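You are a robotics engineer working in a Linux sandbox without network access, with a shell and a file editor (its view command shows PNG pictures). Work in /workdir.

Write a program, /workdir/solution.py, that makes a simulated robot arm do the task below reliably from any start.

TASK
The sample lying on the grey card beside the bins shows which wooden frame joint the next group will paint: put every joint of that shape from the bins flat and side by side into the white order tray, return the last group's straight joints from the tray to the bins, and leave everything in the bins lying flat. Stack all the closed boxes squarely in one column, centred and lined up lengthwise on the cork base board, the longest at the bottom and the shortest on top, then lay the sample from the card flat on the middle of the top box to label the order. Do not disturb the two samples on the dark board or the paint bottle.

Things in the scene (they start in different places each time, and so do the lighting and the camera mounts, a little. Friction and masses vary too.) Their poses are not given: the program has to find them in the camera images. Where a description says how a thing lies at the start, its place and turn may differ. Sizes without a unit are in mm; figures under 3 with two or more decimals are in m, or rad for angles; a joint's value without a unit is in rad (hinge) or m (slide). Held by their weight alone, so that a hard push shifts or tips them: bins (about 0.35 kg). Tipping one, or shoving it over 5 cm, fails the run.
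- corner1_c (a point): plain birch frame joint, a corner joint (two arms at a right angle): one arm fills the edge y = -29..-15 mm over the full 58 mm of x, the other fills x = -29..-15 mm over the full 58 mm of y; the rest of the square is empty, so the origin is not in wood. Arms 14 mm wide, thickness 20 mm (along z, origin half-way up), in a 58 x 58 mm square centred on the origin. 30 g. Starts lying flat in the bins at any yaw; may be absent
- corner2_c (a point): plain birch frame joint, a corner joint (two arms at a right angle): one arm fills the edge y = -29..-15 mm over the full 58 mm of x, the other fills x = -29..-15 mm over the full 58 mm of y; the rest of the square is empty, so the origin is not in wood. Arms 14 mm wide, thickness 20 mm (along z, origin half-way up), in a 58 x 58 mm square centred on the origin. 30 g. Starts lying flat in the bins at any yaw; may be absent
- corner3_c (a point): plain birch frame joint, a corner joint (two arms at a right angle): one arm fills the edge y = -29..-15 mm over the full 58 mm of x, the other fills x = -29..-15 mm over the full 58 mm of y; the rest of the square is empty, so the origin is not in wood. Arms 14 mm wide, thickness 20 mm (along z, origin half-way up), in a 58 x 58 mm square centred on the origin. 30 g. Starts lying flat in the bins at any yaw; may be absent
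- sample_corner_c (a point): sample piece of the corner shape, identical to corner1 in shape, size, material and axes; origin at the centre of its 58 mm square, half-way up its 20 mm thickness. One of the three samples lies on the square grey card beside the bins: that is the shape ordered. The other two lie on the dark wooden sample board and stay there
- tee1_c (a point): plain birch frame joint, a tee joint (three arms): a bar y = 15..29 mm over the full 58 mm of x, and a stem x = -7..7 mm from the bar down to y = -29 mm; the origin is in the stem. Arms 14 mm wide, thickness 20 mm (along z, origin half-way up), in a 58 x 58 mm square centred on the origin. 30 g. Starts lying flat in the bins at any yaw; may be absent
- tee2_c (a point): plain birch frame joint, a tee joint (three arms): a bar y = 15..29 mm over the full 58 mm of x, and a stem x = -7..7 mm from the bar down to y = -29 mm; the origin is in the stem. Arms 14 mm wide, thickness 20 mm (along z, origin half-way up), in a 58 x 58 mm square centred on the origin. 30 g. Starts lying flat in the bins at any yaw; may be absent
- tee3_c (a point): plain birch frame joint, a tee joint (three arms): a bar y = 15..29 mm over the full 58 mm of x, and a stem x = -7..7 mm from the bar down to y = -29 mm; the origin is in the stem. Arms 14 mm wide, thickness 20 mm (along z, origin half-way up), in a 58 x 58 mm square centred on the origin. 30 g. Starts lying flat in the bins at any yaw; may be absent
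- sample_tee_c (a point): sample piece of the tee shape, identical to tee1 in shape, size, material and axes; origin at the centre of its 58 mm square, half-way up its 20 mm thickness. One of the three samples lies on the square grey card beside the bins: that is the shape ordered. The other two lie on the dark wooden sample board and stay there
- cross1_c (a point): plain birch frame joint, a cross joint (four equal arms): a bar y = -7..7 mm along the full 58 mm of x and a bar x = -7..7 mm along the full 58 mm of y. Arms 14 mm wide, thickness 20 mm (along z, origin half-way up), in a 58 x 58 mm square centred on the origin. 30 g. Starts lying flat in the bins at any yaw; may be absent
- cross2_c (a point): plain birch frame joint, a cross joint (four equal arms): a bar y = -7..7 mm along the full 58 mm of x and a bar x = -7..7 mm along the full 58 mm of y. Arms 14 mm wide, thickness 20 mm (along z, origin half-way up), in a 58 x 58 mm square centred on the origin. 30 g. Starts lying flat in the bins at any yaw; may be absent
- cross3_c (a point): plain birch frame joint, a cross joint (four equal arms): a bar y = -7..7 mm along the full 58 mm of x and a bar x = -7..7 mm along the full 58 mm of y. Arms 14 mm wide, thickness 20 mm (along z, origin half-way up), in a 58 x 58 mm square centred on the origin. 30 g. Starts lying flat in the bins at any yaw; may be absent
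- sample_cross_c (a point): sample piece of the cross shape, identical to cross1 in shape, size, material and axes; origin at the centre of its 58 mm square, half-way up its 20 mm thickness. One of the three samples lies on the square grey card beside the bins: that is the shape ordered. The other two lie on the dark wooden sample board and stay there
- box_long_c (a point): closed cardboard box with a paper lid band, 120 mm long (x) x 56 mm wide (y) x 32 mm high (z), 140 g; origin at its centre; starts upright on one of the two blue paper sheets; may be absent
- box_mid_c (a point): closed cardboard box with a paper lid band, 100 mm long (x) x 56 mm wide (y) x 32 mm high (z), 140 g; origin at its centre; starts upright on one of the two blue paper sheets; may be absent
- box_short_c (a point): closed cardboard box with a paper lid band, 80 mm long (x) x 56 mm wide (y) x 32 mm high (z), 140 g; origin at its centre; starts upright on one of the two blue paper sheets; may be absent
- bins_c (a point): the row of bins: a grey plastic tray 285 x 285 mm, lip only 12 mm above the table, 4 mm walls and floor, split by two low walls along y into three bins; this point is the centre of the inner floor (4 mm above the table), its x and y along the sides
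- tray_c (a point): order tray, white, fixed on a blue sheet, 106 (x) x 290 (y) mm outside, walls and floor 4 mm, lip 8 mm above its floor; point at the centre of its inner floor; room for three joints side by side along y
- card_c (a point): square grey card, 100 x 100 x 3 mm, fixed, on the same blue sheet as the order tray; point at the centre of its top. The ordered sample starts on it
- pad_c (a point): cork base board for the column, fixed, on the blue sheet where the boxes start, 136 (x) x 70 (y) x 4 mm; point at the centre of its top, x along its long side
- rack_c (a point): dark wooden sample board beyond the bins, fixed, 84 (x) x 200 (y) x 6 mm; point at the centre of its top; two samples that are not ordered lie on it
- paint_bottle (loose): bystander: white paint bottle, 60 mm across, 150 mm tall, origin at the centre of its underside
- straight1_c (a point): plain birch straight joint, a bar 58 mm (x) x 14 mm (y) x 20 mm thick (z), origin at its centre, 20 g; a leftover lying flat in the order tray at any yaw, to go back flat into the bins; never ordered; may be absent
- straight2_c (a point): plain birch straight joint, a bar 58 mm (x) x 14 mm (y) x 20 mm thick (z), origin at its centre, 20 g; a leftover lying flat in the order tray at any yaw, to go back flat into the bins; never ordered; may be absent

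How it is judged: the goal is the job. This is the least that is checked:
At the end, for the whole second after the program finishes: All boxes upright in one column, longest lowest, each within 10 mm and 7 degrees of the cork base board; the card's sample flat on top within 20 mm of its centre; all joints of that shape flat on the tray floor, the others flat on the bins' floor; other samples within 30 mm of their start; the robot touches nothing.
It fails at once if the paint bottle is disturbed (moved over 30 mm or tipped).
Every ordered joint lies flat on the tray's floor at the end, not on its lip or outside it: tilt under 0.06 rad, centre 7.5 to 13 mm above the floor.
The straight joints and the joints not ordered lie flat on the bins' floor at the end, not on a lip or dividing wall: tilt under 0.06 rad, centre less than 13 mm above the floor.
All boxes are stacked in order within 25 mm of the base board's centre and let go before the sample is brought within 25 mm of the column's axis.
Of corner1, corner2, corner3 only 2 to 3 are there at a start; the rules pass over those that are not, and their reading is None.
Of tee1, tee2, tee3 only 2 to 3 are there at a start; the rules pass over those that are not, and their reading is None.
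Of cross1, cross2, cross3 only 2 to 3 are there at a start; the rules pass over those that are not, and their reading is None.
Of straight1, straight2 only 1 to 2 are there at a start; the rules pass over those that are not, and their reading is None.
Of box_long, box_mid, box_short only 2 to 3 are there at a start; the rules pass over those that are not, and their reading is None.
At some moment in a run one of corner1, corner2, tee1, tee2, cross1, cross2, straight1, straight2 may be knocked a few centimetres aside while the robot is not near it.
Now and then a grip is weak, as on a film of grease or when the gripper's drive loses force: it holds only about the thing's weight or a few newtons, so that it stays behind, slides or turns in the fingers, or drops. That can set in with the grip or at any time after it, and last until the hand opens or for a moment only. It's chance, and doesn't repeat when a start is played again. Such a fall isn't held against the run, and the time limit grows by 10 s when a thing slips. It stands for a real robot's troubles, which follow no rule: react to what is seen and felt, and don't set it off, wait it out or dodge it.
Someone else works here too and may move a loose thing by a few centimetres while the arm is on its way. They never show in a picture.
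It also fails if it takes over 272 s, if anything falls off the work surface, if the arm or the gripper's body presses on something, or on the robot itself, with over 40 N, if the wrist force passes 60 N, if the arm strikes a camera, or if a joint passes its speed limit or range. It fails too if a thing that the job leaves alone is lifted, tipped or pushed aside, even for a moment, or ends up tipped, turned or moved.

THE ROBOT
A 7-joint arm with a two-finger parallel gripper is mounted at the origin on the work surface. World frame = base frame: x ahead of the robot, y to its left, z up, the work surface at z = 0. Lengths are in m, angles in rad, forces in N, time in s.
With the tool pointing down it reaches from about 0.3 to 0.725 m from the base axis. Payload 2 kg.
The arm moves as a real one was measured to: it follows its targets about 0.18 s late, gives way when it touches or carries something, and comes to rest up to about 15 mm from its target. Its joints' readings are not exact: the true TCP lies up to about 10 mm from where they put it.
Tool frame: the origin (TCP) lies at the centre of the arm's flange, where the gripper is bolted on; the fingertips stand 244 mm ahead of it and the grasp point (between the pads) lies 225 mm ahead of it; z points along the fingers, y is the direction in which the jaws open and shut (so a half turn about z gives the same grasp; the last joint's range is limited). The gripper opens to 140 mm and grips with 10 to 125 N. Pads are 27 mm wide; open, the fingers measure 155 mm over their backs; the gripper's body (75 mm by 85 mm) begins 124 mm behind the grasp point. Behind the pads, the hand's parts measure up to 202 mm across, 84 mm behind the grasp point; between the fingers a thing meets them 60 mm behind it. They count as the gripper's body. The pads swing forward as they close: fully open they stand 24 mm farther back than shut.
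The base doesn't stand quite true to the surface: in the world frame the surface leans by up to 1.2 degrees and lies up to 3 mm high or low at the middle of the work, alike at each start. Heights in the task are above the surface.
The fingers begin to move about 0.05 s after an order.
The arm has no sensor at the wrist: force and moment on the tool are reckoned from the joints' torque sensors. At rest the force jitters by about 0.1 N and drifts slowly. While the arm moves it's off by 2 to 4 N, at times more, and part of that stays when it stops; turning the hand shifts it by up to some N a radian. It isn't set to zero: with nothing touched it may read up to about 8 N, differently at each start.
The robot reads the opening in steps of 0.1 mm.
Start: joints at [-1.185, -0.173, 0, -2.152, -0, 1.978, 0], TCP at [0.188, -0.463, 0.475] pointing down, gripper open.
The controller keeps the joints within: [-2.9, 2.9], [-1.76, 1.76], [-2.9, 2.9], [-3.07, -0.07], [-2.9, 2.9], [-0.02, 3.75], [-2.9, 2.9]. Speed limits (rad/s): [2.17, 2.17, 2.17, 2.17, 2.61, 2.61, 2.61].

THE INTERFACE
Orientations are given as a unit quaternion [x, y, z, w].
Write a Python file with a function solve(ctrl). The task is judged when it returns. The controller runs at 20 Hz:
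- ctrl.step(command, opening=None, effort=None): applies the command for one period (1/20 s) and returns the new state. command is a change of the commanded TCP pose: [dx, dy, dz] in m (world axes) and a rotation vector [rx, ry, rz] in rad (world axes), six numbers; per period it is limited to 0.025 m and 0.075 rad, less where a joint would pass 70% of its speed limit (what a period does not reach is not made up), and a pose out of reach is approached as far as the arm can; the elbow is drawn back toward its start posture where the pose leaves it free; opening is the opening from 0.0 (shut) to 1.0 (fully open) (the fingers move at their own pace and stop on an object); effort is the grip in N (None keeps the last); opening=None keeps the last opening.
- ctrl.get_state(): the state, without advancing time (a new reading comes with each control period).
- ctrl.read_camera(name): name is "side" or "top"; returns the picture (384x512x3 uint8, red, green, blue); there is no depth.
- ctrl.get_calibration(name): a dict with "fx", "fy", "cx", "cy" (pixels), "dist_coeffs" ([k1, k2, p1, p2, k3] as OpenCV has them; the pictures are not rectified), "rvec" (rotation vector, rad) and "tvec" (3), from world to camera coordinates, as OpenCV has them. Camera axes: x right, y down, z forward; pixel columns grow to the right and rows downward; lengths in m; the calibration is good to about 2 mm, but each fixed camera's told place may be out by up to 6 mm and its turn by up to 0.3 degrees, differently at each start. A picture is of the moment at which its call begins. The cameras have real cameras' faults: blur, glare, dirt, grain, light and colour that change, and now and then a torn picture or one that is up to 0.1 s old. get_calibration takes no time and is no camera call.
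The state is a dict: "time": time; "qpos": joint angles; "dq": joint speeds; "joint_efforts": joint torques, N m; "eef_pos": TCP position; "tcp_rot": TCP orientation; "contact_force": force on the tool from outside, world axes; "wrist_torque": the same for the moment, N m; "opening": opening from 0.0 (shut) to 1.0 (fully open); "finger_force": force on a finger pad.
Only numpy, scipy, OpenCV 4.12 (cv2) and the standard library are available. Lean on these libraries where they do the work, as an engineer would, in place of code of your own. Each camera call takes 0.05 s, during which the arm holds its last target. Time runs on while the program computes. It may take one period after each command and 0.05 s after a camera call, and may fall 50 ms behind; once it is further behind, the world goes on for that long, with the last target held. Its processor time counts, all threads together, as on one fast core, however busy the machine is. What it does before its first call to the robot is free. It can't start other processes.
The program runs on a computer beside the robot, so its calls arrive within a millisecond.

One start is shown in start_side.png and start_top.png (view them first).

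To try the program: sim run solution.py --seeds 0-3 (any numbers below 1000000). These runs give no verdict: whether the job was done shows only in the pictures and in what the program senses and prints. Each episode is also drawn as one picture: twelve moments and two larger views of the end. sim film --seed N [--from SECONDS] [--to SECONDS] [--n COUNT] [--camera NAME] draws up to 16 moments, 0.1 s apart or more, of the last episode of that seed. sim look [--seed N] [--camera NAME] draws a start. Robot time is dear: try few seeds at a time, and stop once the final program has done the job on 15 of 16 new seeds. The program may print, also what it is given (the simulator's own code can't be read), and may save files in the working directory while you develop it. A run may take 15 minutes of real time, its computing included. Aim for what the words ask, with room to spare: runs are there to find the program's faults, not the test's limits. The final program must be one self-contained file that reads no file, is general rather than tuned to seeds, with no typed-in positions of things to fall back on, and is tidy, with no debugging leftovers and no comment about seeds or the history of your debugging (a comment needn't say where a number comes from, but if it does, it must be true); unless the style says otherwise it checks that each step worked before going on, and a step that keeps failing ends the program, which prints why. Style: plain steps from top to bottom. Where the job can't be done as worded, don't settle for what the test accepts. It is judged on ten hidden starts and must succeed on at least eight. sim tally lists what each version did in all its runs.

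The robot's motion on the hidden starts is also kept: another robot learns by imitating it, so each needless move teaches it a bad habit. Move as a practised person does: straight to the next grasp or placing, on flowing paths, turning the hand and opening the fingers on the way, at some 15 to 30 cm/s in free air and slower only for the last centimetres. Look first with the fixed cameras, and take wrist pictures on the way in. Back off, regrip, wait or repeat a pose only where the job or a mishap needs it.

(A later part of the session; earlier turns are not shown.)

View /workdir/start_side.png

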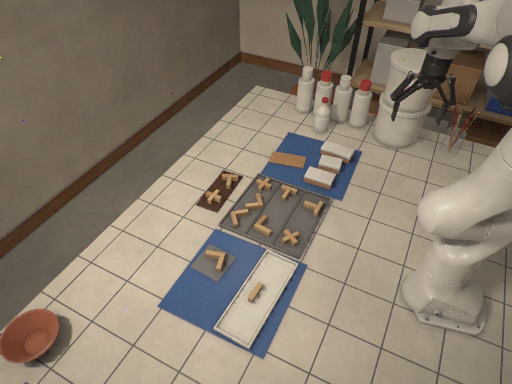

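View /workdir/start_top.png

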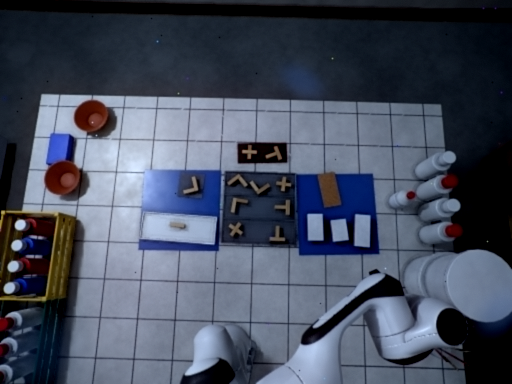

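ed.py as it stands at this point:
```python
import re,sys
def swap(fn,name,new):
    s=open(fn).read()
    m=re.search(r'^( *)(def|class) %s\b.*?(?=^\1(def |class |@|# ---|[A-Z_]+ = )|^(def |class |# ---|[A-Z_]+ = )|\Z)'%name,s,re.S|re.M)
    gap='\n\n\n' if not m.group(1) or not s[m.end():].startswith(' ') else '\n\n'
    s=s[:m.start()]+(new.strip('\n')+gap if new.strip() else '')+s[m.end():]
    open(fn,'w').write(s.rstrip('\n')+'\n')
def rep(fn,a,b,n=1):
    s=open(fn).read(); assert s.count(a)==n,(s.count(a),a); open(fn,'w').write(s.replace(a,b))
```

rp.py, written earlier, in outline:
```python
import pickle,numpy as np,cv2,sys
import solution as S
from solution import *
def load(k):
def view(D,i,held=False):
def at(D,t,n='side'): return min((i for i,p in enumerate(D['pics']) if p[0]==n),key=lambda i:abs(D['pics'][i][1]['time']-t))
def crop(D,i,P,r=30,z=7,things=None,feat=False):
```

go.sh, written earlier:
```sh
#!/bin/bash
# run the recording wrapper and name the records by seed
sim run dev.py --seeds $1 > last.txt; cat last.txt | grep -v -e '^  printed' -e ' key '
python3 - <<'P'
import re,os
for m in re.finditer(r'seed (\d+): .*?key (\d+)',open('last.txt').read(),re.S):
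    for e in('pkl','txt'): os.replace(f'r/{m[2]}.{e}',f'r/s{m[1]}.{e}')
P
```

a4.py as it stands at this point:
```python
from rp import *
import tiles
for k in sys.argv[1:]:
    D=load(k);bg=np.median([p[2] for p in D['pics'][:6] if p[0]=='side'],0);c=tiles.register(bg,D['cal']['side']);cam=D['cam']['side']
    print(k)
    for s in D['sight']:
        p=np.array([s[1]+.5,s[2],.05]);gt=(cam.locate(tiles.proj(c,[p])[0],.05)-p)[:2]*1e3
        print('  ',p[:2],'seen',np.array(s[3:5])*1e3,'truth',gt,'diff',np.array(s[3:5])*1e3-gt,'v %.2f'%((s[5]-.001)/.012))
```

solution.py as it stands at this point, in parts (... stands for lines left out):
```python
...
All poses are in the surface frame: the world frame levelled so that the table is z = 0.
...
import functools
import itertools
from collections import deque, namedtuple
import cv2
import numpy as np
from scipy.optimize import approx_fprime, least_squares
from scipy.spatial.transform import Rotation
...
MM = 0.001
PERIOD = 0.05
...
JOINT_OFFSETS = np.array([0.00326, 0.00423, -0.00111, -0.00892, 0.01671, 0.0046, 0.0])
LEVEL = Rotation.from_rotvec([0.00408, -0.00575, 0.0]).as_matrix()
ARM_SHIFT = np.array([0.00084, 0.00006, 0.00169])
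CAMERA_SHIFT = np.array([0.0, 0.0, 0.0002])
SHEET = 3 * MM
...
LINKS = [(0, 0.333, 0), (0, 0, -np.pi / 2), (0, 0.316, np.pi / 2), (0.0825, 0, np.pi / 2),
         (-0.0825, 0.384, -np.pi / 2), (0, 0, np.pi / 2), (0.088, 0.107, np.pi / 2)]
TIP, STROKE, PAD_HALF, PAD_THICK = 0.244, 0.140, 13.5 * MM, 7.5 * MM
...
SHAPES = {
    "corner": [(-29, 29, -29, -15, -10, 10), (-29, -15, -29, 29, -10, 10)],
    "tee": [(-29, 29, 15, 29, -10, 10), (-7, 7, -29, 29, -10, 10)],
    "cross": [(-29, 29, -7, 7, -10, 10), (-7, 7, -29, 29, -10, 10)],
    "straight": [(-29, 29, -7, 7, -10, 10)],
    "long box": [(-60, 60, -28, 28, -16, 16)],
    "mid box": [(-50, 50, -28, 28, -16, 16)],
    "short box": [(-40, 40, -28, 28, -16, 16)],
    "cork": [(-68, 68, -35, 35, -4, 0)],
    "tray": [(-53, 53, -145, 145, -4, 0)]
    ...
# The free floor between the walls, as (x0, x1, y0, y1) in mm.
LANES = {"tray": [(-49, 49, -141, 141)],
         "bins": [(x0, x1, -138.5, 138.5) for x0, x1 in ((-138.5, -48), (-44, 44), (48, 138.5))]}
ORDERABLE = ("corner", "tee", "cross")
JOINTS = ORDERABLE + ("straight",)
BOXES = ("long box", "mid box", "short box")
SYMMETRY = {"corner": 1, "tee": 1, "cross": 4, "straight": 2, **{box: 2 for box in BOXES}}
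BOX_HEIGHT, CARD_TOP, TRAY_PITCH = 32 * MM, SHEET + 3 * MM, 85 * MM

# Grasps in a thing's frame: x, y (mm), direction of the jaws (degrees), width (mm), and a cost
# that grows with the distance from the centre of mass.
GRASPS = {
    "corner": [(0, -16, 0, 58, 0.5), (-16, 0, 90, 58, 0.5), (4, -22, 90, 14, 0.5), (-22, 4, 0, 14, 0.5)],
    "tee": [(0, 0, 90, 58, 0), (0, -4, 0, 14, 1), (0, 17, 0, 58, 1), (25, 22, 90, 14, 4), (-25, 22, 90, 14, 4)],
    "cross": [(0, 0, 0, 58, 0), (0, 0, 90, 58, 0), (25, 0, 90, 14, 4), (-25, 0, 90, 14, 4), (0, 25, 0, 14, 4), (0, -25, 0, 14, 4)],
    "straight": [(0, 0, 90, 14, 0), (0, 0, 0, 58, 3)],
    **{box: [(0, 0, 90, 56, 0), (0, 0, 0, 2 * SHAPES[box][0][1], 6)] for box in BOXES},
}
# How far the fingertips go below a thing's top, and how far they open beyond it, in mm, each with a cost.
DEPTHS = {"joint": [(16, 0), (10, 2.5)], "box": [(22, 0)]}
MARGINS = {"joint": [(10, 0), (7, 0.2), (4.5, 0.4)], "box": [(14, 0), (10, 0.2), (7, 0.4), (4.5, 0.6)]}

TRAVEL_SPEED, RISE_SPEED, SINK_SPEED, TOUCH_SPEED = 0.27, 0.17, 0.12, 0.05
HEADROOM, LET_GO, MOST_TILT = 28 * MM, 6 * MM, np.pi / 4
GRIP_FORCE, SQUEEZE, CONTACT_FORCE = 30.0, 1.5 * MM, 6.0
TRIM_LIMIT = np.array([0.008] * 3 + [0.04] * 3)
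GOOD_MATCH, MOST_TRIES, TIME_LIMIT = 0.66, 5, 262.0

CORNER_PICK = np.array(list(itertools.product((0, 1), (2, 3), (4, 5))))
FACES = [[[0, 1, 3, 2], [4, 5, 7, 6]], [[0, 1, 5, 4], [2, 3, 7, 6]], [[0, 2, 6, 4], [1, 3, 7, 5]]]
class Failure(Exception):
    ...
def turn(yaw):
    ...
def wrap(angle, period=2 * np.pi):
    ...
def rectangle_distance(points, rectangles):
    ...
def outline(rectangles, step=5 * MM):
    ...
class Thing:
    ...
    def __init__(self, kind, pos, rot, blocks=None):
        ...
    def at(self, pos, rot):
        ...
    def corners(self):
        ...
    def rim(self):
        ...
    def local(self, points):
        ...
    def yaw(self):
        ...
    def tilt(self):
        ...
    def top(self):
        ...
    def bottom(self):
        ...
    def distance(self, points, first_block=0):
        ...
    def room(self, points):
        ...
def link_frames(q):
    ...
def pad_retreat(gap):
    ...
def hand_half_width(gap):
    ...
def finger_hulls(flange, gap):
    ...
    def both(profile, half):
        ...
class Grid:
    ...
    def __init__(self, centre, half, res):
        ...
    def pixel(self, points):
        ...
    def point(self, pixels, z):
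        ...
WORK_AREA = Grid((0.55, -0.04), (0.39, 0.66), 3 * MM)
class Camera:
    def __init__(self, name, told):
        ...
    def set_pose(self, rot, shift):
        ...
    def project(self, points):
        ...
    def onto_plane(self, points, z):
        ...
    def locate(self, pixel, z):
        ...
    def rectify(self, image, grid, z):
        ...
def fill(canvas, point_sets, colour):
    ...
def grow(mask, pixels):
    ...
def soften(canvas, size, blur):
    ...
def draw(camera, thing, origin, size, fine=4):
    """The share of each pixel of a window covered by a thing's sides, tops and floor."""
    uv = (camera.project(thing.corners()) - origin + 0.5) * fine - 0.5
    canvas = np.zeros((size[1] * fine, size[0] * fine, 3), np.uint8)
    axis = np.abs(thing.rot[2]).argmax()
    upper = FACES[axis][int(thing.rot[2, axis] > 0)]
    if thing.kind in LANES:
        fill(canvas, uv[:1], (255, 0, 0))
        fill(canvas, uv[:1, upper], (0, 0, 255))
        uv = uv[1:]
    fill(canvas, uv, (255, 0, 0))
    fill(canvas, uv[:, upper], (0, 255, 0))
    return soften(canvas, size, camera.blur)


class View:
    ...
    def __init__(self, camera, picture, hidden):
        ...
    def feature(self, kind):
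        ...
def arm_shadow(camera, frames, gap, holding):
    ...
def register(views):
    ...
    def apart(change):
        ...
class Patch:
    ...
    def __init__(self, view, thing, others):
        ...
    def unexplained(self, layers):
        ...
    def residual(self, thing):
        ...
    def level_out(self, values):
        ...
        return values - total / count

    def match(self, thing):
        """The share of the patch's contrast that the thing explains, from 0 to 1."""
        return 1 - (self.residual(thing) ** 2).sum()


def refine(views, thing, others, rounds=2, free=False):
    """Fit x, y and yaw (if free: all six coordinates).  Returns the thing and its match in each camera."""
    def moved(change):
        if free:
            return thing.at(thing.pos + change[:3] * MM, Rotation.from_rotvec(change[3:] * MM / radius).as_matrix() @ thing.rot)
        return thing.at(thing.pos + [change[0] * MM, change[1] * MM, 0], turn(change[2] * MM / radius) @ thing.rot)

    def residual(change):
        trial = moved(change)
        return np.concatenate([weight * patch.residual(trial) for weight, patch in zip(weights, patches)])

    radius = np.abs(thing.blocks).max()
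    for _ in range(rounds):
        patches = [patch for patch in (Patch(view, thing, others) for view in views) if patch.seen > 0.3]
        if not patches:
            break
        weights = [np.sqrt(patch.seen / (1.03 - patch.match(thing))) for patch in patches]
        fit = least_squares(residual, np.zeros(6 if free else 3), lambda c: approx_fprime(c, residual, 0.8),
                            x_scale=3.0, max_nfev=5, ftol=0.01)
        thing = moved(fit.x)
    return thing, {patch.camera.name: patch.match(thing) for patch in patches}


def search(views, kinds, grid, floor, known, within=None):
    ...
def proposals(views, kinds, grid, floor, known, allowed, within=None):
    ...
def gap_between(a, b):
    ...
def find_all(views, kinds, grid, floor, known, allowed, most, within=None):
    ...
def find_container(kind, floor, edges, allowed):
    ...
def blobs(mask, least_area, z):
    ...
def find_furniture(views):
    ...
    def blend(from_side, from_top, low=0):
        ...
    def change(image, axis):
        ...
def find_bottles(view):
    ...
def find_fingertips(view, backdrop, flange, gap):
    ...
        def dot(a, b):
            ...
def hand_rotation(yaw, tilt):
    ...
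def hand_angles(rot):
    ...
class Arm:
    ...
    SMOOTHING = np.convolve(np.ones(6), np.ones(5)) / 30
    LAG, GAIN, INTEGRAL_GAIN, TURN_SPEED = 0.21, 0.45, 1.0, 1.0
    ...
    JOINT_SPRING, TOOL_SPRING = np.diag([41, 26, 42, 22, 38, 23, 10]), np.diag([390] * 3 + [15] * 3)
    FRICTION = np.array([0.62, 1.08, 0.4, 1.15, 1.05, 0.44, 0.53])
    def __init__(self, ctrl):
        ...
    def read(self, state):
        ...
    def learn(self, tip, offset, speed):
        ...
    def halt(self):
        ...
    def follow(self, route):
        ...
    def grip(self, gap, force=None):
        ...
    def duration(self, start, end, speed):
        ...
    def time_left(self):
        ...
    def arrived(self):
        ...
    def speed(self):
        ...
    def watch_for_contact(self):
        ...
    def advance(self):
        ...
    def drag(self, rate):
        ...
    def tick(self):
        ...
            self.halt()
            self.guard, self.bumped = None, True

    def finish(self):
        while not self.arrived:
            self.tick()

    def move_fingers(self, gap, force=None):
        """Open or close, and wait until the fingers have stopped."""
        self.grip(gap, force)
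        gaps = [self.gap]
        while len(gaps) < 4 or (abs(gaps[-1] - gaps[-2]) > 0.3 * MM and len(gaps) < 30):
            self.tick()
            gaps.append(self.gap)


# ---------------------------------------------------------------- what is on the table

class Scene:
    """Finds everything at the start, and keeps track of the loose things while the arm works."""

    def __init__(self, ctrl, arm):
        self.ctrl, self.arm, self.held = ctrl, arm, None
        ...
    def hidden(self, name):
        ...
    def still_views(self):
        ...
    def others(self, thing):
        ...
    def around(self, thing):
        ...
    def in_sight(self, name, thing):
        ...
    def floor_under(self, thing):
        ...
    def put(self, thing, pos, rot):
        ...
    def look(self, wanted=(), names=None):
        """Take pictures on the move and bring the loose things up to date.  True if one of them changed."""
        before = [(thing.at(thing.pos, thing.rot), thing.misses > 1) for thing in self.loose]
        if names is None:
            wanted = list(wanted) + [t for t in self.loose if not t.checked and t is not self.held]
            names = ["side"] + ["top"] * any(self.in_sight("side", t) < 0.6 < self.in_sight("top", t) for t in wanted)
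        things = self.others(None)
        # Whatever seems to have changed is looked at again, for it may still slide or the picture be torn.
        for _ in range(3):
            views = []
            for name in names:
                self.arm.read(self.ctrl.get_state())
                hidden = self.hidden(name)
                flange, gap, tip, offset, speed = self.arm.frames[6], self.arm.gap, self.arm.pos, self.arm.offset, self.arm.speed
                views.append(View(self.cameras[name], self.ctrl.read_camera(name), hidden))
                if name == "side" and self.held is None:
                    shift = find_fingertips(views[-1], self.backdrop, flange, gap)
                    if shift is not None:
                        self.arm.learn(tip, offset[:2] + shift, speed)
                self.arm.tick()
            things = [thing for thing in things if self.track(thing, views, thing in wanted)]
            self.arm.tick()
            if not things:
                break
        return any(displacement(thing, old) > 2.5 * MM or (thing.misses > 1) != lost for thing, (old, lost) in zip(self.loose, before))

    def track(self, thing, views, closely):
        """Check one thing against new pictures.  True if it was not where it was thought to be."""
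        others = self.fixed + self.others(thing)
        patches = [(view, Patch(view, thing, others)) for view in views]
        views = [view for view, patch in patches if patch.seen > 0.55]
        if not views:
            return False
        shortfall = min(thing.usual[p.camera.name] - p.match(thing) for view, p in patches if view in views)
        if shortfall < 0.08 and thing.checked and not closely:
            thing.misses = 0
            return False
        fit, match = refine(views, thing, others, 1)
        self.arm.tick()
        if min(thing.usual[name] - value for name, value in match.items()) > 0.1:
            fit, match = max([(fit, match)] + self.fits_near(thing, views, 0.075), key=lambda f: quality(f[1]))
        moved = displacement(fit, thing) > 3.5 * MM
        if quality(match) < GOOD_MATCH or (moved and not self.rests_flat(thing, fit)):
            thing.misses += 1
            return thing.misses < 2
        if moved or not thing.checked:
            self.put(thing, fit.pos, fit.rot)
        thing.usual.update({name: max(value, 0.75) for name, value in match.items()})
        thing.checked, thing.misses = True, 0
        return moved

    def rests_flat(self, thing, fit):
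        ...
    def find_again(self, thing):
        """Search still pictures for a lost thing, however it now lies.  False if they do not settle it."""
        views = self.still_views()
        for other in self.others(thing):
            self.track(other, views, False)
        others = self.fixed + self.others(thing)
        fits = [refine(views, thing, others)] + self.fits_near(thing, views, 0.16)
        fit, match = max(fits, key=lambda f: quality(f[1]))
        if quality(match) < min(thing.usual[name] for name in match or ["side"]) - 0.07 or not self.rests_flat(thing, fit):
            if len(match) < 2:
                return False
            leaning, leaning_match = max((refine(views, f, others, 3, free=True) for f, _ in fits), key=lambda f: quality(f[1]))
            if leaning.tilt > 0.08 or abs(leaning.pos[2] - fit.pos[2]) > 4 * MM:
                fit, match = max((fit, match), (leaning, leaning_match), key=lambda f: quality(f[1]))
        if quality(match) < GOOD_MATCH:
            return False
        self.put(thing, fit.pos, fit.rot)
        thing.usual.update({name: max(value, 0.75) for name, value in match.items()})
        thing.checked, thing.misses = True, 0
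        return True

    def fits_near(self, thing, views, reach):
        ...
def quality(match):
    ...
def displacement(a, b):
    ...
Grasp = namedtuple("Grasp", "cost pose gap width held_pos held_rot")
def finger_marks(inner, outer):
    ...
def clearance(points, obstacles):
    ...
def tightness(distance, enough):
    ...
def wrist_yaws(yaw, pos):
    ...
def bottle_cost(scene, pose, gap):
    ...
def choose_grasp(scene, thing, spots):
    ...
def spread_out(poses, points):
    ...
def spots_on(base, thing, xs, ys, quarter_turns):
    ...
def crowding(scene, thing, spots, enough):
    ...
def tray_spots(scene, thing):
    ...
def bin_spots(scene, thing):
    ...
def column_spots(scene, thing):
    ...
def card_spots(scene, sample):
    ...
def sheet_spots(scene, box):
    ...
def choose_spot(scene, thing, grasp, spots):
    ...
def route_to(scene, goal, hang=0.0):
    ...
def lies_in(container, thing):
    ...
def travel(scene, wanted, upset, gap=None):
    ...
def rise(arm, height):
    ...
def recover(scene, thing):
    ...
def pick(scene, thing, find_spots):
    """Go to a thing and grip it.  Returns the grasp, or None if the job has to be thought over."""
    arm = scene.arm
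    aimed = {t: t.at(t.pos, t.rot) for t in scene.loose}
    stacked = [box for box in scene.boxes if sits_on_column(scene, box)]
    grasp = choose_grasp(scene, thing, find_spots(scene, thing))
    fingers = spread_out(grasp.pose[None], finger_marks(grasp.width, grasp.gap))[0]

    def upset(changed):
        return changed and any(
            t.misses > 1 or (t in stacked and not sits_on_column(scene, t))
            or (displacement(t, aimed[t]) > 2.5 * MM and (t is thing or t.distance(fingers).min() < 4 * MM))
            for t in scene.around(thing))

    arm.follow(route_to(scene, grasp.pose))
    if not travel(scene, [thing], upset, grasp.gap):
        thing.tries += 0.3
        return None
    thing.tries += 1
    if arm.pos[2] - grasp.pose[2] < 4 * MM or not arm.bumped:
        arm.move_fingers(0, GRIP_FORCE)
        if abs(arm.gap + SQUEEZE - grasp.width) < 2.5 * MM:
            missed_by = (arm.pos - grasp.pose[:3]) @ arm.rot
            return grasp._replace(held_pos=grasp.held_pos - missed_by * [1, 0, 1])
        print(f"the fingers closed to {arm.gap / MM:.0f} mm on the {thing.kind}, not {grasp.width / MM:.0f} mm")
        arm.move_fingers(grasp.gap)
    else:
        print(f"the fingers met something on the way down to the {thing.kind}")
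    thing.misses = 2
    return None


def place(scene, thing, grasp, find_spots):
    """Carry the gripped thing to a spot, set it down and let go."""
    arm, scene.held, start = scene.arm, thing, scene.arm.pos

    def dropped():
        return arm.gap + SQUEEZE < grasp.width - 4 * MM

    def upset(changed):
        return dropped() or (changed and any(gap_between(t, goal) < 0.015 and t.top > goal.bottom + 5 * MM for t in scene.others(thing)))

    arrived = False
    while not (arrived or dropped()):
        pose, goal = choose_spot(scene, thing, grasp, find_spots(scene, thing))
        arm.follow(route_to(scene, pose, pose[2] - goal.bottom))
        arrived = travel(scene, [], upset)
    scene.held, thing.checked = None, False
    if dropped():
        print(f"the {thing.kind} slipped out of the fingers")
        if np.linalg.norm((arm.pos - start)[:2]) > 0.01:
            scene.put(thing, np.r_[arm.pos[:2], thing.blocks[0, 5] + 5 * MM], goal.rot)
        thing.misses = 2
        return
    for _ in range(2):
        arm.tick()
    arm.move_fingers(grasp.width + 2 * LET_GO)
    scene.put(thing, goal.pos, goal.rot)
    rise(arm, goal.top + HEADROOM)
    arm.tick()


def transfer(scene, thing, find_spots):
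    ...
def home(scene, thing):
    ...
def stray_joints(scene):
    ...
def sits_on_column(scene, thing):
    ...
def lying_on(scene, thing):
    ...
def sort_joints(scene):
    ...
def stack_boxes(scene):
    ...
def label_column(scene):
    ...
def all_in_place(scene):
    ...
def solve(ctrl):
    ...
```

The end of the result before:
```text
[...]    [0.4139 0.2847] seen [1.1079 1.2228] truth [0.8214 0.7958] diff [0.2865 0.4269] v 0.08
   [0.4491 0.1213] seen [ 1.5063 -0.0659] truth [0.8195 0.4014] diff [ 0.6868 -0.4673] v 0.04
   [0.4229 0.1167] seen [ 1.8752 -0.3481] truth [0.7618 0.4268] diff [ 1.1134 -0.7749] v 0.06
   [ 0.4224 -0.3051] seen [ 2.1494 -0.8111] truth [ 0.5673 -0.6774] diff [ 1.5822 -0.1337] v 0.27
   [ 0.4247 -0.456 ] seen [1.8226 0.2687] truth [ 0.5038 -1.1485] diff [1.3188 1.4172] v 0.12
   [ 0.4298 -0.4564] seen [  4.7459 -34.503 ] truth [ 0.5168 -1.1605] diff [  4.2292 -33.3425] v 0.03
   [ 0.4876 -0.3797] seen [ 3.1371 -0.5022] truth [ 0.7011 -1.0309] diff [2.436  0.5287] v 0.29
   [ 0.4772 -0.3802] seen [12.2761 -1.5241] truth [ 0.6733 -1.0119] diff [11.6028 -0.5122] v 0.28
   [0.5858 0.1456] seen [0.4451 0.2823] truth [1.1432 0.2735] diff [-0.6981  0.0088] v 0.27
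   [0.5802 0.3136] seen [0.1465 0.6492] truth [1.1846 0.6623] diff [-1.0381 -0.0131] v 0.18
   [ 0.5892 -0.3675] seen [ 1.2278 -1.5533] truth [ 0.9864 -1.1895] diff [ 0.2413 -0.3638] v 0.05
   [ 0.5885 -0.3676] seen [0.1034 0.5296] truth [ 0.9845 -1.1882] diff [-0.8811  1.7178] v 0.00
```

```bash
cd /workdir; export OPENBLAS_NUM_THREADS=1; cat > e1.py <<'E'
from ed import *
f='solution.py'
swap(f,'learn','''
    def learn(self, tip, offset):
        """Refit the offset between the arm and the cameras, a plane over the table, to one more sighting."""
        if np.linalg.norm(offset) > 12 * MM:
            return
        self.sightings.append((1, tip[0] - 0.5, tip[1], *offset))
        places, offsets = np.hsplit(np.array(self.sightings), [3])
        prior = np.diag((1.2 * MM / np.array([2.5 * MM, 0.003, 0.003])) ** 2)
        expected = np.median(np.r_[offsets, [[0, 0]]], 0)
        for _ in range(4):
            weighted = places.T / (1 + ((offsets - expected) ** 2).sum(1) / (2.5 * MM) ** 2)
            self.hand_eye = np.linalg.solve(prior + weighted @ places, weighted @ offsets)
            expected = places @ self.hand_eye
''')
rep(f,"flange, gap, tip, offset, speed = self.arm.frames[6], self.arm.gap, self.arm.pos, self.arm.offset, self.arm.speed","flange, gap, tip, offset = self.arm.frames[6], self.arm.gap, self.arm.pos, self.arm.offset")
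rep(f,"offset[:2] + shift, speed)","offset[:2] + shift)")
rep(f,'''    fill(canvas, uv, (255, 0, 0))
    fill(canvas, uv[:, upper]''','''    fill(canvas, uv, (255, 0, 0))
    if thing.kind in BOXES:
        lid = uv.copy()
        lid[:, ::2] += (1 - LID_BAND / BOX_HEIGHT) * (uv[:, 1::2] - uv[:, ::2])
        fill(canvas, lid, (0, 0, 255))
    fill(canvas, uv[:, upper]''')
rep(f,"covered by a thing's sides, tops and floor.","covered by a thing's sides, its tops, and its floor or lid band.")
rep(f,"BOX_HEIGHT, CARD_TOP, TRAY_PITCH = 32 * MM, SHEET","BOX_HEIGHT, LID_BAND, CARD_TOP, TRAY_PITCH = 32 * MM, 8 * MM, SHEET")
rep('a4.py',",'v %.2f'%((s[5]-.001)/.012)","")
E
python3 e1.py; cat > a5.py <<'E'
from rp import *
def boxes(k,verbose=True):
    D=load(k);fixed=[t for t in D['T'] if t.kind in('flat','cork')];cork=fixed[-1];out=[]
    for i,(n,st,im,th) in enumerate(D['pics']):
        if not th: continue
        T=[Thing(*a[:3]) for a in th if not a[3]];v=view(D,i)
        for t in T:
            if t.kind in BOXES:
                on=np.linalg.norm((t.pos-cork.pos)[:2])<.02
                if on: t=t.at(np.r_[cork.pos[:2],t.pos[2]],cork.rot)
                o=fixed+[a for a in T if a.kind!=t.kind];p=Patch(v,t,o)
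                if p.seen>.55:
                    f,m=refine([v],t,o,1);out.append([on,n=='side',*(f.pos-t.pos)[:2]*1e3,np.degrees(wrap(f.yaw-t.yaw,np.pi)),m[n],p.seen,st['time'],BOXES.index(t.kind)])
    return np.array(out)
if __name__=='__main__':
  for b in (6,8,10,12):
    S.LID_BAND=b*1e-3;o=np.vstack([boxes(k) for k in sys.argv[1:]])
    for on in(0,1):
        a=o[(o[:,0]==on)&(o[:,1]==1)];print(b,on,len(a),a[:,2:6].mean(0),a[:,2:6].std(0),abs(a[:,2:5]).max(0),a[:,5].min())
E
python3 a5.py 82751 s2 s3
```

```text
6 0 105 [ 0.34 -0.37 -0.13  0.96] [0.6  0.52 0.41 0.01] [1.11 2.76 1.74] 0.938542270996887
6 1 37 [0.68 2.34 0.45 0.87] [1.63 1.59 1.64 0.02] [4.07 4.86 4.68] 0.8346545856167948
8 0 105 [ 0.4  -0.52 -0.12  0.97] [0.57 0.47 0.36 0.01] [1.14 3.36 1.12] 0.9415384431040857
8 1 37 [0.89 1.91 0.33 0.89] [1.58 1.37 1.28 0.02] [5.36 3.86 3.86] 0.8584108225070719
10 0 105 [ 0.43 -0.62 -0.14  0.97] [0.52 0.52 0.35 0.01] [1.05 4.13 1.31] 0.9439991435528792
10 1 37 [ 1.13  1.25 -0.22  0.9 ] [1.62 1.25 1.53 0.02] [5.24 3.34 4.46] 0.8732803054225318
12 0 105 [ 0.49 -0.75 -0.17  0.97] [0.53 0.64 0.33 0.01] [1.11 4.96 1.49] 0.9460149177364058
12 1 37 [ 1.3   0.83 -0.47  0.91] [1.97 1.12 1.49 0.02] [6.13 3.06 4.9 ] 0.8870297170853598
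```

```bash
cd /workdir; export OPENBLAS_NUM_THREADS=1; sed -i 's/32 \* MM, 8 \* MM, SHEET/32 * MM, 10 * MM, SHEET/' solution.py; cat > exp2.py <<'E'
import numpy as np,pickle
S={'__name__':'sol'};exec(open('solution.py').read(),S);globals().update({k:v for k,v in S.items() if k[0]!='_' and k!='solve'})
def solve(ctrl):
    arm=Arm(ctrl);sc=Scene(ctrl,arm);cal={n:ctrl.get_calibration(n) for n in('side','top')};out=[];shots=[(arm.state,{'side':[ctrl.read_camera('side')]})]
    L=lambda t,x,y:(t.pos+turn(t.yaw)@[x,y,0])[:2]
    ts=sc.tray_sheet
    pts=[('table',(.29,-.42),-2.2,0),('tray',L(sc.tray,0,-.115),0,.007),('sheet',(.51,-.45),-1.4,.003),('table',(.70,-.2),.6,0),('sheet',(.6,-.29),-.5,.003),('bins',L(sc.bins,.093,-.0),1.2,.004),('bins',L(sc.bins,-.093,.09),-1.3,.004),
      ('table',(.42,.15),1.6,0),('table',(.6,.18),-1,0),('sheet',(.58,.27),.4,.003),('cork',L(sc.cork,0,0),0,.007),('sheet',(.52,.48),1.7,.003),('table',(.27,.38),0,0)]
    arm.grip(0)
    for name,xy,yaw,z in pts:
        arm.follow(route_to(sc,np.r_[xy,z+.006,yaw,0]));arm.finish();arm.tick();arm.tick()
        shots.append((arm.state,{'side':[ctrl.read_camera('side')]}))
        arm.follow([(np.r_[xy,z-.008,yaw,0],.012)])
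        while not arm.arrived and arm.state['finger_force']==0: arm.tick()
        out.append((name,arm.state));print(name,np.round(arm.pos*1e3,1),'expected',z*1e3,round(arm.state['finger_force'],1));arm.halt()
    pickle.dump((cal,out,shots),open('e/t0.pkl','wb'))
E
sim run exp2.py --seeds 0
```

```bash
cd /workdir; export OPENBLAS_NUM_THREADS=1; cat > a6.py <<'E'
from rp import *
rng=np.random.default_rng(0);out=[]
for k in sys.argv[1:]:
    D=load(k);fixed=[t for t in D['T'] if t.kind in('flat','cork')];N=len(D['pics'])
    for i,(n,st,im,th) in enumerate(D['pics']):
        if not th or i+3>=N: continue
        T=[Thing(*a[:3]) for a in th if not a[3]];v=view(D,i);later=[a for a in D['pics'][i+3][3]]
        for t,b in zip([Thing(*a[:3]) for a in th],later):
            if np.linalg.norm(t.pos-b[1])>1e-6 or b[3] or not any(np.allclose(t.pos,a.pos) for a in T): continue
            o=fixed+[a for a in T if not np.allclose(a.pos,t.pos)];p=Patch(v,t,o)
            if p.seen>.5 and (p.seen<.95 or rng.random()<.15):
                r=[]
                for d in(0,.005,.009):
                    a=rng.uniform(0,7);g=t.at(t.pos+[d*np.cos(a),d*np.sin(a),0],t.rot);f,m=refine([v],g,o,1)
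                    if not m: r+=[np.nan]*3;continue
                    r+=[displacement(f,t)*1e3,(1-Patch(v,g,o).match(g))/(1-m[n]),m[n]]
                out.append([t.kind in BOXES,n=='side',p.seen]+r)
o=np.array(out)
for b in(0,1):
  for s in(1,0):
    for lo,hi in((.5,.7),(.7,.9),(.9,2)):
        a=o[(o[:,0]==b)&(o[:,1]==s)&(o[:,2]>lo)&(o[:,2]<=hi)]
        if len(a): print('box' if b else 'joint','side' if s else 'top',lo,len(a),'err',np.nanpercentile(a[:,3],[50,90,100]),'ratio0',np.nanpercentile(a[:,4],[50,90,100]),'ratio5',np.nanpercentile(a[:,7],[0,10,50]),'ratio9',np.nanpercentile(a[:,10],[0,10,50]),'err9',np.nanpercentile(a[:,9],[50,90]),'m',np.nanpercentile(a[:,5],[0,10,50]))
E
python3 a6.py 82751 s2 s3
```

```text
seed 0: ran (56.4 s, 0.95 s of it while the program computed)
  peaks (forces smoothed over 0.04 s; joint_speed as a share of its limit): {'wrist_N': 7.01, 'joint_speed': 0.47}; upsets: ['tee2 knocked at 47.9 s']
  printed:
    table [ 2.907e+02 -4.192e+02  2.000e-01] expected 0.0 0.2
    tray [ 427.7 -525.2    7.2] expected 7.0 0.1
    sheet [ 509.8 -450.2    3.3] expected 3.0 8.0
    table [ 700.2 -199.1    6.1] expected 0.0 1.5
    sheet [ 599.9 -290.1    3.4] expected 3.0 0.0
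    bins [ 613.7 -104.2    4.1] expected 4.0 0.2
    bins [428.8 -10.6   4.3] expected 4.0 0.0
    table [4.202e+02 1.494e+02 1.000e-01] expected 0.0 4.1
    table [6.001e+02 1.799e+02 2.000e-01] expected 0.0 0.0
    sheet [580.4 270.4   3. ] expected 3.0 0.2
    cork [568. 349.   7.] expected 7.0 1.9
    sheet [519.9 480.3   3. ] expected 3.0 3.2
    table [269.  380.6   0. ] expected 0.0 1.5
seed 0 drawn, picture: /workdir/pics/film_44_0.png
1 run
```

```text
joint side 0.5 16 err [1.1  1.88 2.76] ratio0 [1.24 1.83 2.08] ratio5 [1.84 2.15 3.69] ratio9 [1.89 3.19 7.  ] err9 [2.02 3.87] m [0.92 0.92 0.96]
joint side 0.7 20 err [0.89 1.88 3.3 ] ratio0 [1.1  1.44 2.16] ratio5 [1.33 2.14 3.73] ratio9 [1.29 2.16 4.59] err9 [1.66 5.7 ] m [0.9  0.91 0.94]
joint side 0.9 84 err [0.78 2.31 3.15] ratio0 [1.09 1.71 2.19] ratio5 [1.43 2.34 3.55] ratio9 [1.06 2.49 5.72] err9 [1.34 3.73] m [0.83 0.89 0.93]
joint top 0.7 2 err [0.62 0.88 0.94] ratio0 [1.05 1.08 1.09] ratio5 [2.07 2.1  2.25] ratio9 [4.69 4.84 5.44] err9 [1.08 1.17] m [0.9  0.9  0.92]
joint top 0.9 19 err [0.66 2.47 2.53] ratio0 [1.03 1.46 1.59] ratio5 [1.46 1.72 1.91] ratio9 [2.43 2.89 3.87] err9 [1.22 2.49] m [0.85 0.89 0.9 ]
box side 0.5 13 err [0.96 1.07 1.57] ratio0 [1.13 1.23 1.75] ratio5 [1.72 1.81 2.79] ratio9 [1.03 1.89 4.61] err9 [1.54 4.78] m [0.8  0.85 0.89]
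box side 0.7 23 err [0.46 1.37 1.51] ratio0 [1.16 1.39 1.44] ratio5 [1.09 1.3  6.5 ] ratio9 [1.15 1.86 8.87] err9 [1.63 5.48] m [0.95 0.95 0.95]
box side 0.9 13 err [1.01 1.5  1.88] ratio0 [1.34 1.88 1.98] ratio5 [1.2  2.03 6.29] ratio9 [1.12 1.68 2.51] err9 [3.39 6.98] m [0.91 0.92 0.97]
box top 0.9 1 err [1.27 1.27 1.27] ratio0 [1.24 1.24 1.24] ratio5 [3.07 3.07 3.07] ratio9 [5.94 5.94 5.94] err9 [1.04 1.04] m [0.98 0.98 0.98]
```

```bash
cd /workdir; export OPENBLAS_NUM_THREADS=1; cat > e1.py <<'E'
from ed import *
f='solution.py'
rep(f,"        thing = moved(fit.x)\n","        thing = moved(fit.x)\n        if np.abs(fit.x).max() < 2:\n            break\n")
rep(f,"def refine(views, thing, others, rounds=2, free=False):","def refine(views, thing, others, rounds=3, free=False):")
rep(f,"fit, match = refine(views, thing, others, 1)\n        self.arm.tick()","fit, match = refine(views, thing, others, 2)\n        self.arm.tick()")
rep(f,"refine(views, f, others, 3, free=True)","refine(views, f, others, 4, free=True)")
rep(f,"""        if min(thing.usual[name] - value for name, value in match.items()) > 0.1:""","""        if not match or (lying_on(self, thing) and quality(match) < 0.8):
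            return False
        if min(thing.usual[name] - value for name, value in match.items()) > 0.1:""")
rep(f,"    scene.held, thing.checked = None, False\n","    scene.held, thing.checked = None, False\n    thing.usual = {name: min(value, 0.9) for name, value in thing.usual.items()}\n")
swap(f,'move_fingers','''
    def move_fingers(self, gap, force=None):
        """Open or close gently, and wait until the fingers have stopped."""
        asked, gaps = self.gap, [self.gap]
        while len(gaps) < 4 or (abs(gaps[-1] - gaps[-2]) > 0.3 * MM and len(gaps) < 40):
            asked += np.clip(gap - asked, -FINGER_SPEED * PERIOD, FINGER_SPEED * PERIOD)
            self.grip(asked, force)
            self.tick()
            gaps.append(self.gap)
        self.grip(gap, force)
''')
rep(f,"TRAVEL_SPEED, RISE_SPEED, SINK_SPEED, TOUCH_SPEED = 0.27, 0.17, 0.12, 0.05","TRAVEL_SPEED, RISE_SPEED, SINK_SPEED, TOUCH_SPEED, FINGER_SPEED = 0.25, 0.17, 0.12, 0.05, 0.11")
E
python3 e1.py; ./go.sh 4-9; for k in 4 5 6 7 8 9; do echo "== $k"; grep -v -e "open at" r/s$k.txt | cut -c1-170; done
```

```text
seed 4: ran (55.19 s, 1.14 s of it while the program computed)
  peaks (forces smoothed over 0.04 s; joint_speed as a share of its limit): {'wrist_N': 6.29, 'joint_speed': 0.55}
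    1.2 ordered: tee
    53.5 done: everything is in its place
seed 5: stopped at 102.77 s: the program stopped with an error, or used up its computing time (102.77 s, 1.97 s of it while the program computed)
  peaks (forces smoothed over 0.04 s; joint_speed as a share of its limit): {'wrist_N': 20.87, 'joint_speed': 0.3}; upsets: ['straight1 knocked at 59.2 s']
    Traceback (most recent call last):
      File "/workdir/dev.py", line 45, in solve
        pickle.dump(dict(cal=cal,log=rec.log,pics=rec.pics,end=end,state=ctrl.get_state(),things=things,sight=G['arm'].sightings,cams={n:(c.rot,c.shift) for n,c in sc.cameras.items()}),open(f'r/{key}.pkl','wb'))
        ~~~~~~~~~~~^^^^^^^^^^^^^^^^^^^^^^^^^^^^^^^^^^^^^^^^^^^^^^^^^^^^^^^^^^^^^^^^^^^^^^^^^^^^^^^^^^^^^^^^^^^^^^^^^^^^^^^^^^^^^^^^^^^^^^^^^^^^^^^^^^^^^^^^^^^^^^^^^^^^^^^^^^^^^^^^^^^^^^^^^^^^^^^^^^^^^^^^^^^^^^^^
    OSError: [Errno 27] File too large
    1.2 ordered: cross
    89.3 the fingers met something on the way down to the straight
    102.5 stopped: the straight is still not in its place after 5 tries
seed 6: ran (56.17 s, 1.07 s of it while the program computed)
  peaks (forces smoothed over 0.04 s; joint_speed as a share of its limit): {'wrist_N': 7.09, 'joint_speed': 0.55}; upsets: ['corner1 knocked at 19.8 s']
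    1.2 ordered: cross
    28.5 the mid box slipped out of the fingers
    54.5 done: everything is in its place
seed 7: ran (54.74 s, 0.94 s of it while the program computed)
  peaks (forces smoothed over 0.04 s; joint_speed as a share of its limit): {'wrist_N': 6.9, 'joint_speed': 0.55}; upsets: ['tee2 knocked at 30.2 s']
    1.2 ordered: cross
    53.1 done: everything is in its place
seed 8: ran (42.27 s, 0.87 s of it while the program computed)
  peaks (forces smoothed over 0.04 s; joint_speed as a share of its limit): {'wrist_N': 6.86, 'joint_speed': 0.48}; upsets: ['cross2 knocked at 16.7 s']
    1.2 ordered: tee
    40.7 done: everything is in its place
seed 9: ran (48.33 s, 0.98 s of it while the program computed)
  peaks (forces smoothed over 0.04 s; joint_speed as a share of its limit): {'wrist_N': 6.57, 'joint_speed': 0.49}; upsets: ['straight2 knocked at 39.2 s']
    1.2 ordered: tee
    46.7 done: everything is in its place
seed 4 drawn, picture: /workdir/pics/film_50_4.png
seed 5 drawn, picture: /workdir/pics/film_50_5.png
seed 6 drawn, picture: /workdir/pics/film_50_6.png
seed 7 drawn, picture: /workdir/pics/film_50_7.png
seed 8 drawn, picture: /workdir/pics/film_50_8.png
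seed 9 drawn, picture: /workdir/pics/film_50_9.png
6 run
== 4
  1.16 PRINT ordered: tee
  1.16 pick straight [ 434.1 -326.2   17. ] tilt 0.00
  3.91   got w 12.3 gap 34.0 cost 1.3 err [ 1.3  0.8 -0.8] yaw -1.46 yawerr 0.2 off [-3.6 -3.4] 1 
  7.01 pick tee [428.3  66.8  14. ] tilt 0.00
  7.66   track cross [517.8 -25.1  14. ] d [0. 0. 0.] dyaw 0.0 miss 1  ['side'] {'side': 0.77, 'top': 0.91}
  7.71   track tee [603.2 -25.6  14. ] d [0. 0. 0.] dyaw 0.0 miss 1  ['side'] {'side': 0.7, 'top': 0.92}
  8.16   track tee [603.2 -25.6  14. ] d [0. 0. 0.] dyaw 0.0 miss 2  ['side'] {'side': 0.7, 'top': 0.92}
  8.36   track corner [519.2  63.5  14. ] d [0. 0. 0.] dyaw 0.0 miss 1  ['side'] {'side': 0.75, 'top': 0.94}
  8.46   track tee [603.2 -25.6  14. ] d [0. 0. 0.] dyaw 0.0 miss 3  ['side'] {'side': 0.7, 'top': 0.92}
  8.81   track corner [519.2  63.5  14. ] d [0. 0. 0.] dyaw 0.0 miss 2  ['side'] {'side': 0.75, 'top': 0.94}
  8.86 recover corner [519.2  63.5  14. ] tilt 0.00 {'side': 0.75, 'top': np.float64(0.942151164229076)}
 10.25   recovered corner [519.4  64.   14. ] tilt 0.00 {'side': np.float64(0.791514765141722), 'top': np.float64(0.942151164229076)}
 10.25 pick tee [428.3  66.8  14. ] tilt 0.00
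 10.55   track cross [604.5 151.   14. ] d [0. 0. 0.] dyaw 0.0 miss 1  ['side'] {'side': 0.75, 'top': 0.91}
 10.70   track cross [519.5 150.2  14. ] d [0. 0. 0.] dyaw 0.0 miss 1  ['side'] {'side': 0.75, 'top': 0.92}
 10.95   track cross [604.5 151.   14. ] d [0. 0. 0.] dyaw 0.0 miss 2  ['side'] {'side': 0.75, 'top': 0.91}
 11.35   track corner [519.4  64.   14. ] d [0. 0. 0.] dyaw 0.0 miss 1  ['side'] {'side': 0.75, 'top': 0.94}
 11.55   track cross [604.5 151.   14. ] d [0. 0. 0.] dyaw 0.0 miss 3  ['side'] {'side': 0.75, 'top': 0.91}
 11.75   track tee [603.2 -25.6  14. ] d [0. 0. 0.] dyaw 0.0 miss 1  ['side'] {'side': 0.7, 'top': 0.92}
 12.10   track corner [519.4  64.   14. ] d [0. 0. 0.] dyaw 0.0 miss 2  ['side'] {'side': 0.75, 'top': 0.94}
 12.15   track tee [603.2 -25.6  14. ] d [0. 0. 0.] dyaw 0.0 miss 2  ['side'] {'side': 0.7, 'top': 0.92}
 12.20 recover corner [519.4  64.   14. ] tilt 0.00 {'side': 0.75, 'top': np.float64(0.942151164229076)}
 13.61   recovered corner [520.3  63.8  14. ] tilt 0.00 {'side': np.float64(0.8044744877870447), 'top': np.float64(0.942151164229076)}
 13.61 pick tee [428.3  66.8  14. ] tilt 0.00
 13.91   track corner [520.3  63.8  14. ] d [0. 0. 0.] dyaw 0.0 miss 1  ['side'] {'side': 0.8, 'top': 0.94}
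 14.11   track cross [604.5 151.   14. ] d [0. 0. 0.] dyaw 0.0 miss 1  ['side'] {'side': 0.75, 'top': 0.91}
 14.16   track tee [603.2 -25.6  14. ] d [0. 0. 0.] dyaw 0.0 miss 1  ['side'] {'side': 0.7, 'top': 0.92}
 14.61   track cross [604.5 151.   14. ] d [0. 0. 0.] dyaw 0.0 miss 2  ['side'] {'side': 0.75, 'top': 0.91}
 15.01   track corner [443.  144.6  14. ] d [0. 0. 0.] dyaw 0.0 miss 1  ['side'] {'side': 0.75, 'top': 0.94}
 15.21   track cross [604.5 151.   14. ] d [0. 0. 0.] dyaw 0.0 miss 3  ['side'] {'side': 0.75, 'top': 0.91}
 15.36   track cross [519.5 150.2  14. ] d [0. 0. 0.] dyaw 0.0 miss 1  ['side'] {'side': 0.75, 'top': 0.92}
 15.66   track cross [519.5 150.2  14. ] d [0. 0. 0.] dyaw 0.0 miss 2  ['side'] {'side': 0.75, 'top': 0.92}
 16.06   got w 12.4 gap 34.0 cost 4.4 err [ 0.3  0.1 -1.5] yaw -1.86 yawerr -0.0 off [-2.9 -1.7] 6 
 17.16   track corner [520.3  63.8  14. ] d [0. 0. 0.] dyaw 0.0 miss 1  ['side'] {'side': 0.75, 'top': 0.94}
 17.31   track cross [604.5 151.   14. ] d [0. 0. 0.] dyaw 0.0 miss 4  ['side'] {'side': 0.75, 'top': 0.91}
 17.36   track tee [603.2 -25.6  14. ] d [0. 0. 0.] dyaw 0.0 miss 1  ['side'] {'side': 0.7, 'top': 0.92}
 19.21 pick straight [ 431. -153.   17.] tilt 0.00
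 20.16   track cross [604.5 151.   14. ] d [0. 0. 0.] dyaw 0.0 miss 5  ['side'] {'side': 0.75, 'top': 0.91}
 20.36   track straight [424.3 -30.4  14. ] d [0. 0. 0.] dyaw 0.0 miss 1 first ['side'] {'side': 0.83, 'top': 0.85}
 20.76   track straight [424.3 -30.4  14. ] d [0. 0. 0.] dyaw 0.0 miss 2 first ['side'] {'side': 0.83, 'top': 0.85}
 21.16   track straight [424.3 -30.4  14. ] d [0. 0. 0.] dyaw 0.0 miss 3 first ['side'] {'side': 0.83, 'top': 0.85}
 21.71   got w 12.3 gap 34.0 cost 3.4 err [0.6 0.8 0.2] yaw -2.30 yawerr 0.0 off [-3.4 -1.4] 8 
 22.46   track straight [424.3 -30.4  14. ] d [0. 0. 0.] dyaw 0.0 miss 4 first ['side'] {'side': 0.83, 'top': 0.85}
 24.46 pick tee [603.2 -25.6  14. ] tilt 0.00
 25.46   track corner [520.3  63.8  14. ] d [0. 0. 0.] dyaw 0.0 miss 1  ['side', 'top'] {'side': 0.75, 'top': 0.94}
 25.51   track cross [604.5 151.   14. ] d [0. 0. 0.] dyaw 0.0 miss 1  ['side', 'top'] {'side': 0.75, 'top': 0.91}
 25.66   track cross [519.5 150.2  14. ] d [0. 0. 0.] dyaw 0.0 miss 1  ['side', 'top'] {'side': 0.75, 'top': 0.92}
 25.71   track tee [ 426.5 -251.2   17. ] d [1.2 2.5 0. ] dyaw 1.0 miss 0 first ['side', 'top'] {'side': 0.78, 'top': 0.85}
 25.86   track straight [425.6  54.2  14. ] d [1.3 0.6 0. ] dyaw -0.5 miss 0 first ['side', 'top'] {'side': 0.75, 'top': 0.9}
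 26.46   track corner [443.  144.6  14. ] d [0. 0. 0.] dyaw 0.0 miss 1  ['side'] {'side': 0.75, 'top': 0.94}
 26.66   track straight [424.3 -30.4  14. ] d [0. 0. 0.] dyaw 0.0 miss 5 first ['side'] {'side': 0.83, 'top': 0.85}
 26.86   track corner [443.  144.6  14. ] d [0. 0. 0.] dyaw 0.0 miss 2  ['side'] {'side': 0.75, 'top': 0.94}
 27.36   track straight [424.3 -30.4  14. ] d [0. 0. 0.] dyaw 0.0 miss 6 first ['side'] {'side': 0.83, 'top': 0.85}
 28.11   got w 12.3 gap 34.0 cost 5.0 err [ 1.  -1.2  0.9] yaw 0.34 yawerr -0.6 off [-3.  -1.3] 12 
 29.06   track straight [424.3 -30.4  14. ] d [0. 0. 0.] dyaw 0.0 miss 7 first ['side'] {'side': 0.83, 'top': 0.85}
 30.96 pick long box [440.2 461.   19. ] tilt 0.00
 31.76   track cross [604.5 151.   14. ] d [0. 0. 0.] dyaw 0.0 miss 1  ['side'] {'side': 0.75, 'top': 0.91}
 31.81   track tee [ 428.9 -167.6   17. ] d [2.6 1.1 0. ] dyaw 1.0 miss 0 first ['side'] {'side': 0.84, 'top': 0.9}
 32.01   track straight [424.3 -30.4  14. ] d [0. 0. 0.] dyaw 0.0 miss 8 first ['side'] {'side': 0.83, 'top': 0.85}
 33.81   track straight [425.1 -32.7  14. ] d [ 0.8 -2.2  0. ] dyaw 3.5 miss 0 first ['side', 'top'] {'side': 0.83, 'top': 0.91}
 35.36   got w 54.6 gap 84.0 cost 0.5 err [0.1 0.9 0.4] yaw 0.06 yawerr 0.0 off [-2.4 -1.2] 12 
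 38.01 pick short box [435.6 322.4  19. ] tilt 0.00
 39.71   track long box [596.2 364.3  23. ] d [0. 0. 0.] dyaw 0.0 miss 1 first ['side'] {'side': 0.75, 'top': 0.9}
 39.96   track long box [595.2 364.6  23. ] d [-1.   0.3  0. ] dyaw 1.3 miss 0 first ['side'] {'side': 0.75, 'top': 0.9}
 40.61   got w 54.7 gap 84.0 cost 0.4 err [2.9 0.1 0.8] yaw -0.01 yawerr -0.2 off [-1.9 -1.5] 13 
 43.11 pick tee [ 589.1 -237.6   16. ] tilt 0.00
 43.91   track short box [596.5 362.9  55. ] d [ 0.4 -1.4  0. ] dyaw -1.6 miss 0 first ['side'] {'side': 0.75, 'top': 0.9}
 45.91   track straight [425.1 -32.7  14. ] d [0. 0. 0.] dyaw 0.0 miss 1  ['side'] {'side': 0.83, 'top': 0.91}
 46.26   track straight [425.1 -32.7  14. ] d [0. 0. 0.] dyaw 0.0 miss 2  ['side'] {'side': 0.83, 'top': 0.91}
 46.56   track cross [604.5 151.   14. ] d [0. 0. 0.] dyaw 0.0 miss 1  ['side'] {'side': 0.75, 'top': 0.91}
 46.81   track straight [425.1 -32.7  14. ] d [0. 0. 0.] dyaw 0.0 miss 3  ['side'] {'side': 0.83, 'top': 0.91}
 46.86   track straight [425.2  49.2  14. ] d [-0.4 -5.   0. ] dyaw 2.2 miss 0  ['side'] {'side': 0.78, 'top': 0.9}
 47.11   track cross [604.5 151.   14. ] d [0. 0. 0.] dyaw 0.0 miss 2  ['side'] {'side': 0.75, 'top': 0.91}
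 47.56   got w 56.2 gap 78.0 cost 2.1 err [0.1 0.3 0.6] yaw -0.56 yawerr 0.1 off [-3.6 -0.9] 16 
 49.81   track cross [519.5 150.2  14. ] d [0. 0. 0.] dyaw 0.0 miss 1  ['side'] {'side': 0.75, 'top': 0.92}
 50.01   track straight [425.1 -32.7  14. ] d [0. 0. 0.] dyaw 0.0 miss 4  ['side'] {'side': 0.83, 'top': 0.91}
 50.26   track short box [596.5 362.9  55. ] d [0. 0. 0.] dyaw 0.0 miss 1  ['side'] {'side': 0.75, 'top': 0.9}
 53.41   track tee [595.7 363.4  81. ] d [-0.4 -0.9 -0. ] dyaw 1.1 miss 0 first ['side', 'top'] {'side': 0.75, 'top': 0.86}
 53.46 PRINT done: everything is in its place
== 5
== 6
== 7
== 8
== 9
Traceback (most recent call last):
  File "<stdin>", line 3, in <module>
FileNotFoundError: [Errno 2] No such file or directory: 'r/89902.txt' -> 'r/s5.txt'
grep: r/s5.txt: No such file or directory
grep: r/s6.txt: No such file or directory
grep: r/s7.txt: No such file or directory
grep: r/s8.txt: No such file or directory
grep: r/s9.txt: No such file or directory
```

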